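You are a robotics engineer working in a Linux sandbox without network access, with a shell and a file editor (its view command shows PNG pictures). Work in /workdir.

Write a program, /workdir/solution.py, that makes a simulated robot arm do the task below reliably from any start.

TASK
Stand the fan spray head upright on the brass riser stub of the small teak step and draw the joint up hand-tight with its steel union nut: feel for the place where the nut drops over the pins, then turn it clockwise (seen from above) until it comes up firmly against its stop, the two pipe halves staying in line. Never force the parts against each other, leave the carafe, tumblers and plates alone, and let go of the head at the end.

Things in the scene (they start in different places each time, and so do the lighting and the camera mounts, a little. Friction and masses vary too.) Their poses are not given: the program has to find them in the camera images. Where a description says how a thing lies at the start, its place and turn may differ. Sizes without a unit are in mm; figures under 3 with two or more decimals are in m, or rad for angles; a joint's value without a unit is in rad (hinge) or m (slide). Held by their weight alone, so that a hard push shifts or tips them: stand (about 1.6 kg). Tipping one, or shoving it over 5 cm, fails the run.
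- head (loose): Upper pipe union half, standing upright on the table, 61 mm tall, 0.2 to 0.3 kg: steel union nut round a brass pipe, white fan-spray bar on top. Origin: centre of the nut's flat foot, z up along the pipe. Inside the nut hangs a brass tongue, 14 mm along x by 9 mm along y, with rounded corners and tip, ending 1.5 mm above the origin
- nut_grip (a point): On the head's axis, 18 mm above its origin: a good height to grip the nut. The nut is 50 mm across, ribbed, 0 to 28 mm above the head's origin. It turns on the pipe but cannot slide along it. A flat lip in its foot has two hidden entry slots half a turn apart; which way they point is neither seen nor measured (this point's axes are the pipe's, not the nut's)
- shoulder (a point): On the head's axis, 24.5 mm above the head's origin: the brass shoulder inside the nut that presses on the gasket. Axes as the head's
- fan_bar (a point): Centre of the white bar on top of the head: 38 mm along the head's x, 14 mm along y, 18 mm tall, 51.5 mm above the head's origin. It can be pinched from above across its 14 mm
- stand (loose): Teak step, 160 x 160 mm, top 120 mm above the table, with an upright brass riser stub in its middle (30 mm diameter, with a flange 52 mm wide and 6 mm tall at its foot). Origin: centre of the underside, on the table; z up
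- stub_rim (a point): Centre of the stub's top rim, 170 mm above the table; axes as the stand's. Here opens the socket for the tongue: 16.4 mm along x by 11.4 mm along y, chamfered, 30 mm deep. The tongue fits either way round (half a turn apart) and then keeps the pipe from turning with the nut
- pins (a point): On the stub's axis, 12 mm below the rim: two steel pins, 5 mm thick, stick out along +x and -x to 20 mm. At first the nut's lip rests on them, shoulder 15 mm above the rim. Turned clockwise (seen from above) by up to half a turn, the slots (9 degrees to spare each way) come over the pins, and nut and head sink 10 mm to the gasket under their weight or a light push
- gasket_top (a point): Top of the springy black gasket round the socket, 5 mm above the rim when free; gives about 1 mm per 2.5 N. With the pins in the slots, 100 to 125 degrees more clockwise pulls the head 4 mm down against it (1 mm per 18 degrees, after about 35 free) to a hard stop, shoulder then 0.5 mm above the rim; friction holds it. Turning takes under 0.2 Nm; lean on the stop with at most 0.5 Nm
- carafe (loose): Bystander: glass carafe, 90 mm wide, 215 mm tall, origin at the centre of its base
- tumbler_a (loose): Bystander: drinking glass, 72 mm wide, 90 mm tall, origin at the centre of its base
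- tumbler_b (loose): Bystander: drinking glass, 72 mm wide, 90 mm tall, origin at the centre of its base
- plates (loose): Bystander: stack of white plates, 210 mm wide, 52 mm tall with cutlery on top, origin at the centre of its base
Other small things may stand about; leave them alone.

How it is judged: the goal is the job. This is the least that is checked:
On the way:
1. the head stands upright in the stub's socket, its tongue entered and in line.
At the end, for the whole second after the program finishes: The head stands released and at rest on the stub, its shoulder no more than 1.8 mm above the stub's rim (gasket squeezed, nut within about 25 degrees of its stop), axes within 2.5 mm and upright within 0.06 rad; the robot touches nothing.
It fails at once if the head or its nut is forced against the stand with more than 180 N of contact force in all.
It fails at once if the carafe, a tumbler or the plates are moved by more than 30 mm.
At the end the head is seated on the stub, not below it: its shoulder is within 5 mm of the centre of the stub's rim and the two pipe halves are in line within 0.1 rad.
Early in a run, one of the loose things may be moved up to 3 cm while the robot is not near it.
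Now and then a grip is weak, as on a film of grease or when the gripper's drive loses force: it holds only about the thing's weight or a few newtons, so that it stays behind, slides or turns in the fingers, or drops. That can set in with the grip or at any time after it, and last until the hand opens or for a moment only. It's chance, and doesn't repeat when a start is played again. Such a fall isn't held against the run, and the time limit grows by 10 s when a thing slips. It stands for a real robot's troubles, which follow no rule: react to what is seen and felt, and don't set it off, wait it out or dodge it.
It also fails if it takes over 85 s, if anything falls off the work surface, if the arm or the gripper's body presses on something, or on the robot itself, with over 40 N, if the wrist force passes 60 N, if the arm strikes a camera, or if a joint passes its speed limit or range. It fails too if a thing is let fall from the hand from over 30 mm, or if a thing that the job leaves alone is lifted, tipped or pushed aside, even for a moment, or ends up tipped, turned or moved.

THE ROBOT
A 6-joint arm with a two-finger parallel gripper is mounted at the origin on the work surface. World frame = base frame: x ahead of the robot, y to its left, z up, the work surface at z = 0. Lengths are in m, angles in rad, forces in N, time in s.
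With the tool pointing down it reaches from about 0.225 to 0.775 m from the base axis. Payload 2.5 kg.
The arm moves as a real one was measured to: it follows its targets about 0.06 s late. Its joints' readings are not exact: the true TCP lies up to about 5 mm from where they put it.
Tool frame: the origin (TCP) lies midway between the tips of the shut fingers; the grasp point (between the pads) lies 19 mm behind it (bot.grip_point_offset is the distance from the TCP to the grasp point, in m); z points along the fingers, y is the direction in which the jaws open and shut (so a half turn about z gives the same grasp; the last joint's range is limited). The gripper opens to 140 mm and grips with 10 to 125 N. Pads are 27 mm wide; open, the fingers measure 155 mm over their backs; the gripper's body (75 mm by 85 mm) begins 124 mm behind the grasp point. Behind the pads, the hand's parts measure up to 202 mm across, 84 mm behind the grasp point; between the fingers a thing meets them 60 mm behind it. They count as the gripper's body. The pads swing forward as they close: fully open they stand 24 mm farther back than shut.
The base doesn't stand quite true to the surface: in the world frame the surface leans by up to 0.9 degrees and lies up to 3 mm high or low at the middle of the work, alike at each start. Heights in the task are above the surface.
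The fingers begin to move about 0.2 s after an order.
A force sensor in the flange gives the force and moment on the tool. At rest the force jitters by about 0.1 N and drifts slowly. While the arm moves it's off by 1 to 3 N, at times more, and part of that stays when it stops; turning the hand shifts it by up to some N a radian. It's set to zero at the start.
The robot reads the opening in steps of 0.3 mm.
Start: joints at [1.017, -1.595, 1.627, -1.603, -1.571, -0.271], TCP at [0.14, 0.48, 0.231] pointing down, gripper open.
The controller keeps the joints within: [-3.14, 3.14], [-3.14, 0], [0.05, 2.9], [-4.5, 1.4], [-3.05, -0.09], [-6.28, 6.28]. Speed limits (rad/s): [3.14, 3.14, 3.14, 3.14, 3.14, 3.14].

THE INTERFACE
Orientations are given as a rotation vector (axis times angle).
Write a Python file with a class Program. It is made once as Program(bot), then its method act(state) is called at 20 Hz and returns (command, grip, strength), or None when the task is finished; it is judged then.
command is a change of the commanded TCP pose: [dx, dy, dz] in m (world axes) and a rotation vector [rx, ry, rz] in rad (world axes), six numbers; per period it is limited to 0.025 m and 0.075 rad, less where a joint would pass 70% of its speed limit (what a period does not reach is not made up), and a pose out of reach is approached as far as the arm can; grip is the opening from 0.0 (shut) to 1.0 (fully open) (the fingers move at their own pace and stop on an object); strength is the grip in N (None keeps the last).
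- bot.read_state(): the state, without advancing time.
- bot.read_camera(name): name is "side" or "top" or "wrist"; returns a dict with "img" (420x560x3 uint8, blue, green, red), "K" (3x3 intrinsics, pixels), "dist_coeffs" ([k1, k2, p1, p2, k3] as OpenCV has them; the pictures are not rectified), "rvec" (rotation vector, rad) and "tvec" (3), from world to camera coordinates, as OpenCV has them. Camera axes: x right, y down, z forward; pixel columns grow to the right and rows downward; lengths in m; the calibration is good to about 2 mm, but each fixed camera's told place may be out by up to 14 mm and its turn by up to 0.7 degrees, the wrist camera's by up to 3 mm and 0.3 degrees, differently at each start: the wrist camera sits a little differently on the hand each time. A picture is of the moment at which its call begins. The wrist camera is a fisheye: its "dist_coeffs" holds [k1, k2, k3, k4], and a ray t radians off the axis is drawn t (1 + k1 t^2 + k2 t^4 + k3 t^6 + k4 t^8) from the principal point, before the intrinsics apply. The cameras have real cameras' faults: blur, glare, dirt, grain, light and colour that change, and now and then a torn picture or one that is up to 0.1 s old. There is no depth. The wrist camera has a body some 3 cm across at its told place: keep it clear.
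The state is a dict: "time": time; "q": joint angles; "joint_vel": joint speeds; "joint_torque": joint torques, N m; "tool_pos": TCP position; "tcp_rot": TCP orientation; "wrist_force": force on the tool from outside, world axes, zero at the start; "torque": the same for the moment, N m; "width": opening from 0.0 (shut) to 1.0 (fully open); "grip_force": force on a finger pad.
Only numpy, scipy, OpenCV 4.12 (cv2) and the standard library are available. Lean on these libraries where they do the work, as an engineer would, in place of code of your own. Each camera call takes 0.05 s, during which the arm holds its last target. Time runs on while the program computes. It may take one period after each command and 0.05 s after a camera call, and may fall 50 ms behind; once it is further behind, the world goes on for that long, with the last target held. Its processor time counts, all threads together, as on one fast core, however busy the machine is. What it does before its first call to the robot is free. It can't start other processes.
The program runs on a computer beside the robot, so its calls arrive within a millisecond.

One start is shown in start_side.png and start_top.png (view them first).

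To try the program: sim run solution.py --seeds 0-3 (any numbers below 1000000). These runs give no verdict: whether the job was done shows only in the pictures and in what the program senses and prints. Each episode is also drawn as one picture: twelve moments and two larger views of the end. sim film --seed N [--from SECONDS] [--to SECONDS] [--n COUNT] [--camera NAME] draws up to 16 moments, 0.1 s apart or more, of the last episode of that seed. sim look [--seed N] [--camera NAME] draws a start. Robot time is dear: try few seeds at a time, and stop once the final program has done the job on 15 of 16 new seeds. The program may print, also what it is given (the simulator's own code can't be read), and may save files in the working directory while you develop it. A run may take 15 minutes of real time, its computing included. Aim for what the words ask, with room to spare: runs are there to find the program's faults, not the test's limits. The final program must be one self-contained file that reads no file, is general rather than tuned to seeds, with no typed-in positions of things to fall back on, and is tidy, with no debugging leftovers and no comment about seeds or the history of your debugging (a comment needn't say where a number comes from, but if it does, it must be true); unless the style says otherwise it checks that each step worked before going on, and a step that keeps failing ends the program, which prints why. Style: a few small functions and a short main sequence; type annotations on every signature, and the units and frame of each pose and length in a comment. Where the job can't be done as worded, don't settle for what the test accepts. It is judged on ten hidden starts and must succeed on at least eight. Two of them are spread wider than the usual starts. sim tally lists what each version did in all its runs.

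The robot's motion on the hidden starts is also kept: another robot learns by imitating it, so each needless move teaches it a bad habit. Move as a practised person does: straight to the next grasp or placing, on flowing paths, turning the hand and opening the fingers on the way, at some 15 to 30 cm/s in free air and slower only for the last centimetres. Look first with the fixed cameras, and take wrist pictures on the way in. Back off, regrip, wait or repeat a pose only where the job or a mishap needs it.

```bash
cd /workdir; ls -la; sim --help; nproc; python3 -c "import cv2,scipy,numpy;print(cv2.__version__,scipy.__version__,numpy.__version__)"
```

View /workdir/start_side.png

View /workdir/start_top.png

```text
total 504
drwxr-xr-x  3 agent agent   4096 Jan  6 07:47 .
drwxr-xr-x 23 root  root    4096 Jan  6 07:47 ..
drwxr-xr-x  2 agent agent   4096 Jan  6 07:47 pics
-rw-r--r--  1 agent agent 242087 Jan  1  1970 start_side.png
-rw-r--r--  1 agent agent 254858 Jan  1  1970 start_top.png
usage: sim [-h] {run,look,film,tally} ...

positional arguments:
  {run,look,film,tally}

options:
  -h, --help            show this help message and exit
4
4.12.0 1.16.1 2.3.5
```

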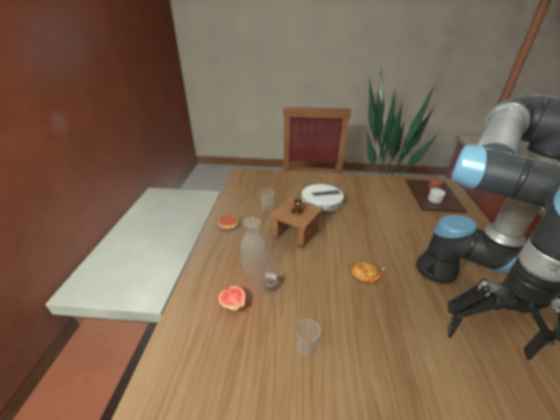

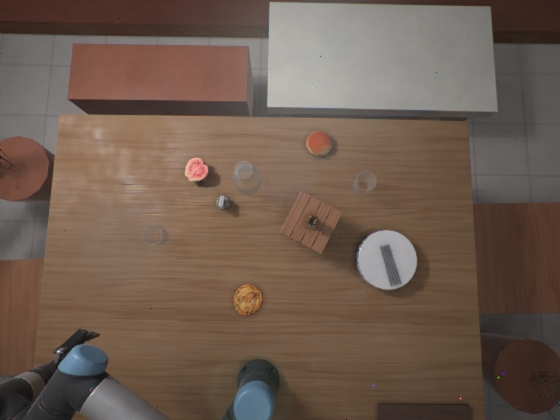

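```bash
cd /workdir; for c in run look film tally; do sim $c --help; done; ls pics; sim tally
```

```text
usage: sim run [-h] [--seeds SEEDS] [--film] program

positional arguments:
  program

options:
  -h, --help     show this help message and exit
  --seeds SEEDS
  --film
usage: sim look [-h] [--seed SEED] [--camera CAMERA]

options:
  -h, --help       show this help message and exit
  --seed SEED
  --camera CAMERA
usage: sim film [-h] [--seed SEED] [--from START] [--to STOP] [--n N]
                [--camera CAMERA]

options:
  -h, --help       show this help message and exit
  --seed SEED
  --from START
  --to STOP
  --n N
  --camera CAMERA
usage: sim tally [-h] [program]

positional arguments:
  program

options:
  -h, --help  show this help message and exit
no runs yet
```

```bash
cd /workdir; mkdir -p dev data; cat > dev/cap.py <<'E'
import numpy as np, pickle, time, os, cv2
class Program:
    def __init__(s, bot):
        s.bot=bot
        d={'state':bot.read_state()}
        for n in ['top','side','wrist']:
            d[n]=[bot.read_camera(n) for _ in range(2)]
        k=len([f for f in os.listdir('/workdir/data') if f.startswith('cap')])
        pickle.dump(d,open('/workdir/data/cap_%d.pkl'%int(time.time()*1000),'wb'))
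        print(d['state'], bot.grip_point_offset)
        for n in ['top','side','wrist']:
            print(n,{k:v for k,v in d[n][0].items() if k!='img'})
    def act(s,st): return None
E
time sim run dev/cap.py --seeds 0; ls data pics; sim look --seed 1 --camera top; sim look --seed 1 --camera wrist
```

```text
seed 0: ran (1.6 s)
  peaks (forces smoothed over 0.04 s; joint_speed as a share of its limit): {'wrist_N': 0.02, 'joint_speed': 0.0}
  printed:
    {'time': 0.0, 'q': array([ 1.0167  , -1.5945  ,  1.627212, -1.6035  , -1.5708  , -0.27132 ]), 'joint_vel': array([ 0.00197968, -0.00114942, -0.00365091, -0.00181898, -0.0029397 ,
           -0.000144  ]), 'joint_torque': array([ 3.20282085e-02, -2.30186067e+01, -2.36643638e+01, -2.66187759e+00,
           -8.31122714e-03,  1.90746705e-02]), 'tool_pos': array([0.1395167 , 0.48014521, 0.23119296]), 'tcp_rot': array([ 2.51230940e+00,  1.88623046e+00, -1.00808405e-05]), 'wrist_force': array([0., 0., 0.]), 'torque': array([-5.66847797e-05, -7.97572960e-04,  4.82460178e-04]), 'grip_force': 0.0, 'width': 1.0001} 0.0188
    top {'K': array([[344.40875,   0.     , 277.54   ],
           [  0.     , 343.95375, 210.83   ],
           [  0.     ,   0.     ,   1.     ]]), 'dist_coeffs': array([-0.04968,  0.05976, -0.0006 ,  0.00123, -0.02101]), 'rvec': array([ 2.1401089 , -2.16958626,  0.11831613]), 'tvec': array([-0.06435088,  0.60739558,  1.19792299])}
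    side {'K': array([[295.  ,   0.  , 283.75],
           [  0.  , 295.  , 225.75],
           [  0.  ,   0.  ,   1.  ]]), 'dist_coeffs': array([-0.015,  0.   ,  0.   ,  0.   ,  0.   ]), 'rvec': array([ 0.08668973, -2.79034256,  1.43512981]), 'tvec': array([0.58515211, 0.16331912, 1.13770163])}
    wrist {'K': array([[215.6945,   0.    , 269.5635],
           [  0.    , 215.7505, 221.323 ],
           [  0.    ,   0.    ,   1.    ]]), 'dist_coeffs': array([-0.02361,  0.00321, -0.00162, -0.00013]), 'rvec': array([-2.89475303,  0.41172615,  0.04447703]), 'tvec': array([-0.01026123,  0.45954362,  0.56884236])}
1 run
data:
cap_1799221705777.pkl

pics:
picture: /workdir/pics/look_1.png
picture: /workdir/pics/look_2.png

real	0m7.172s
user	0m0.023s
sys	0m0.015s
```

View /workdir/pics/look_1.png

View /workdir/pics/look_2.png

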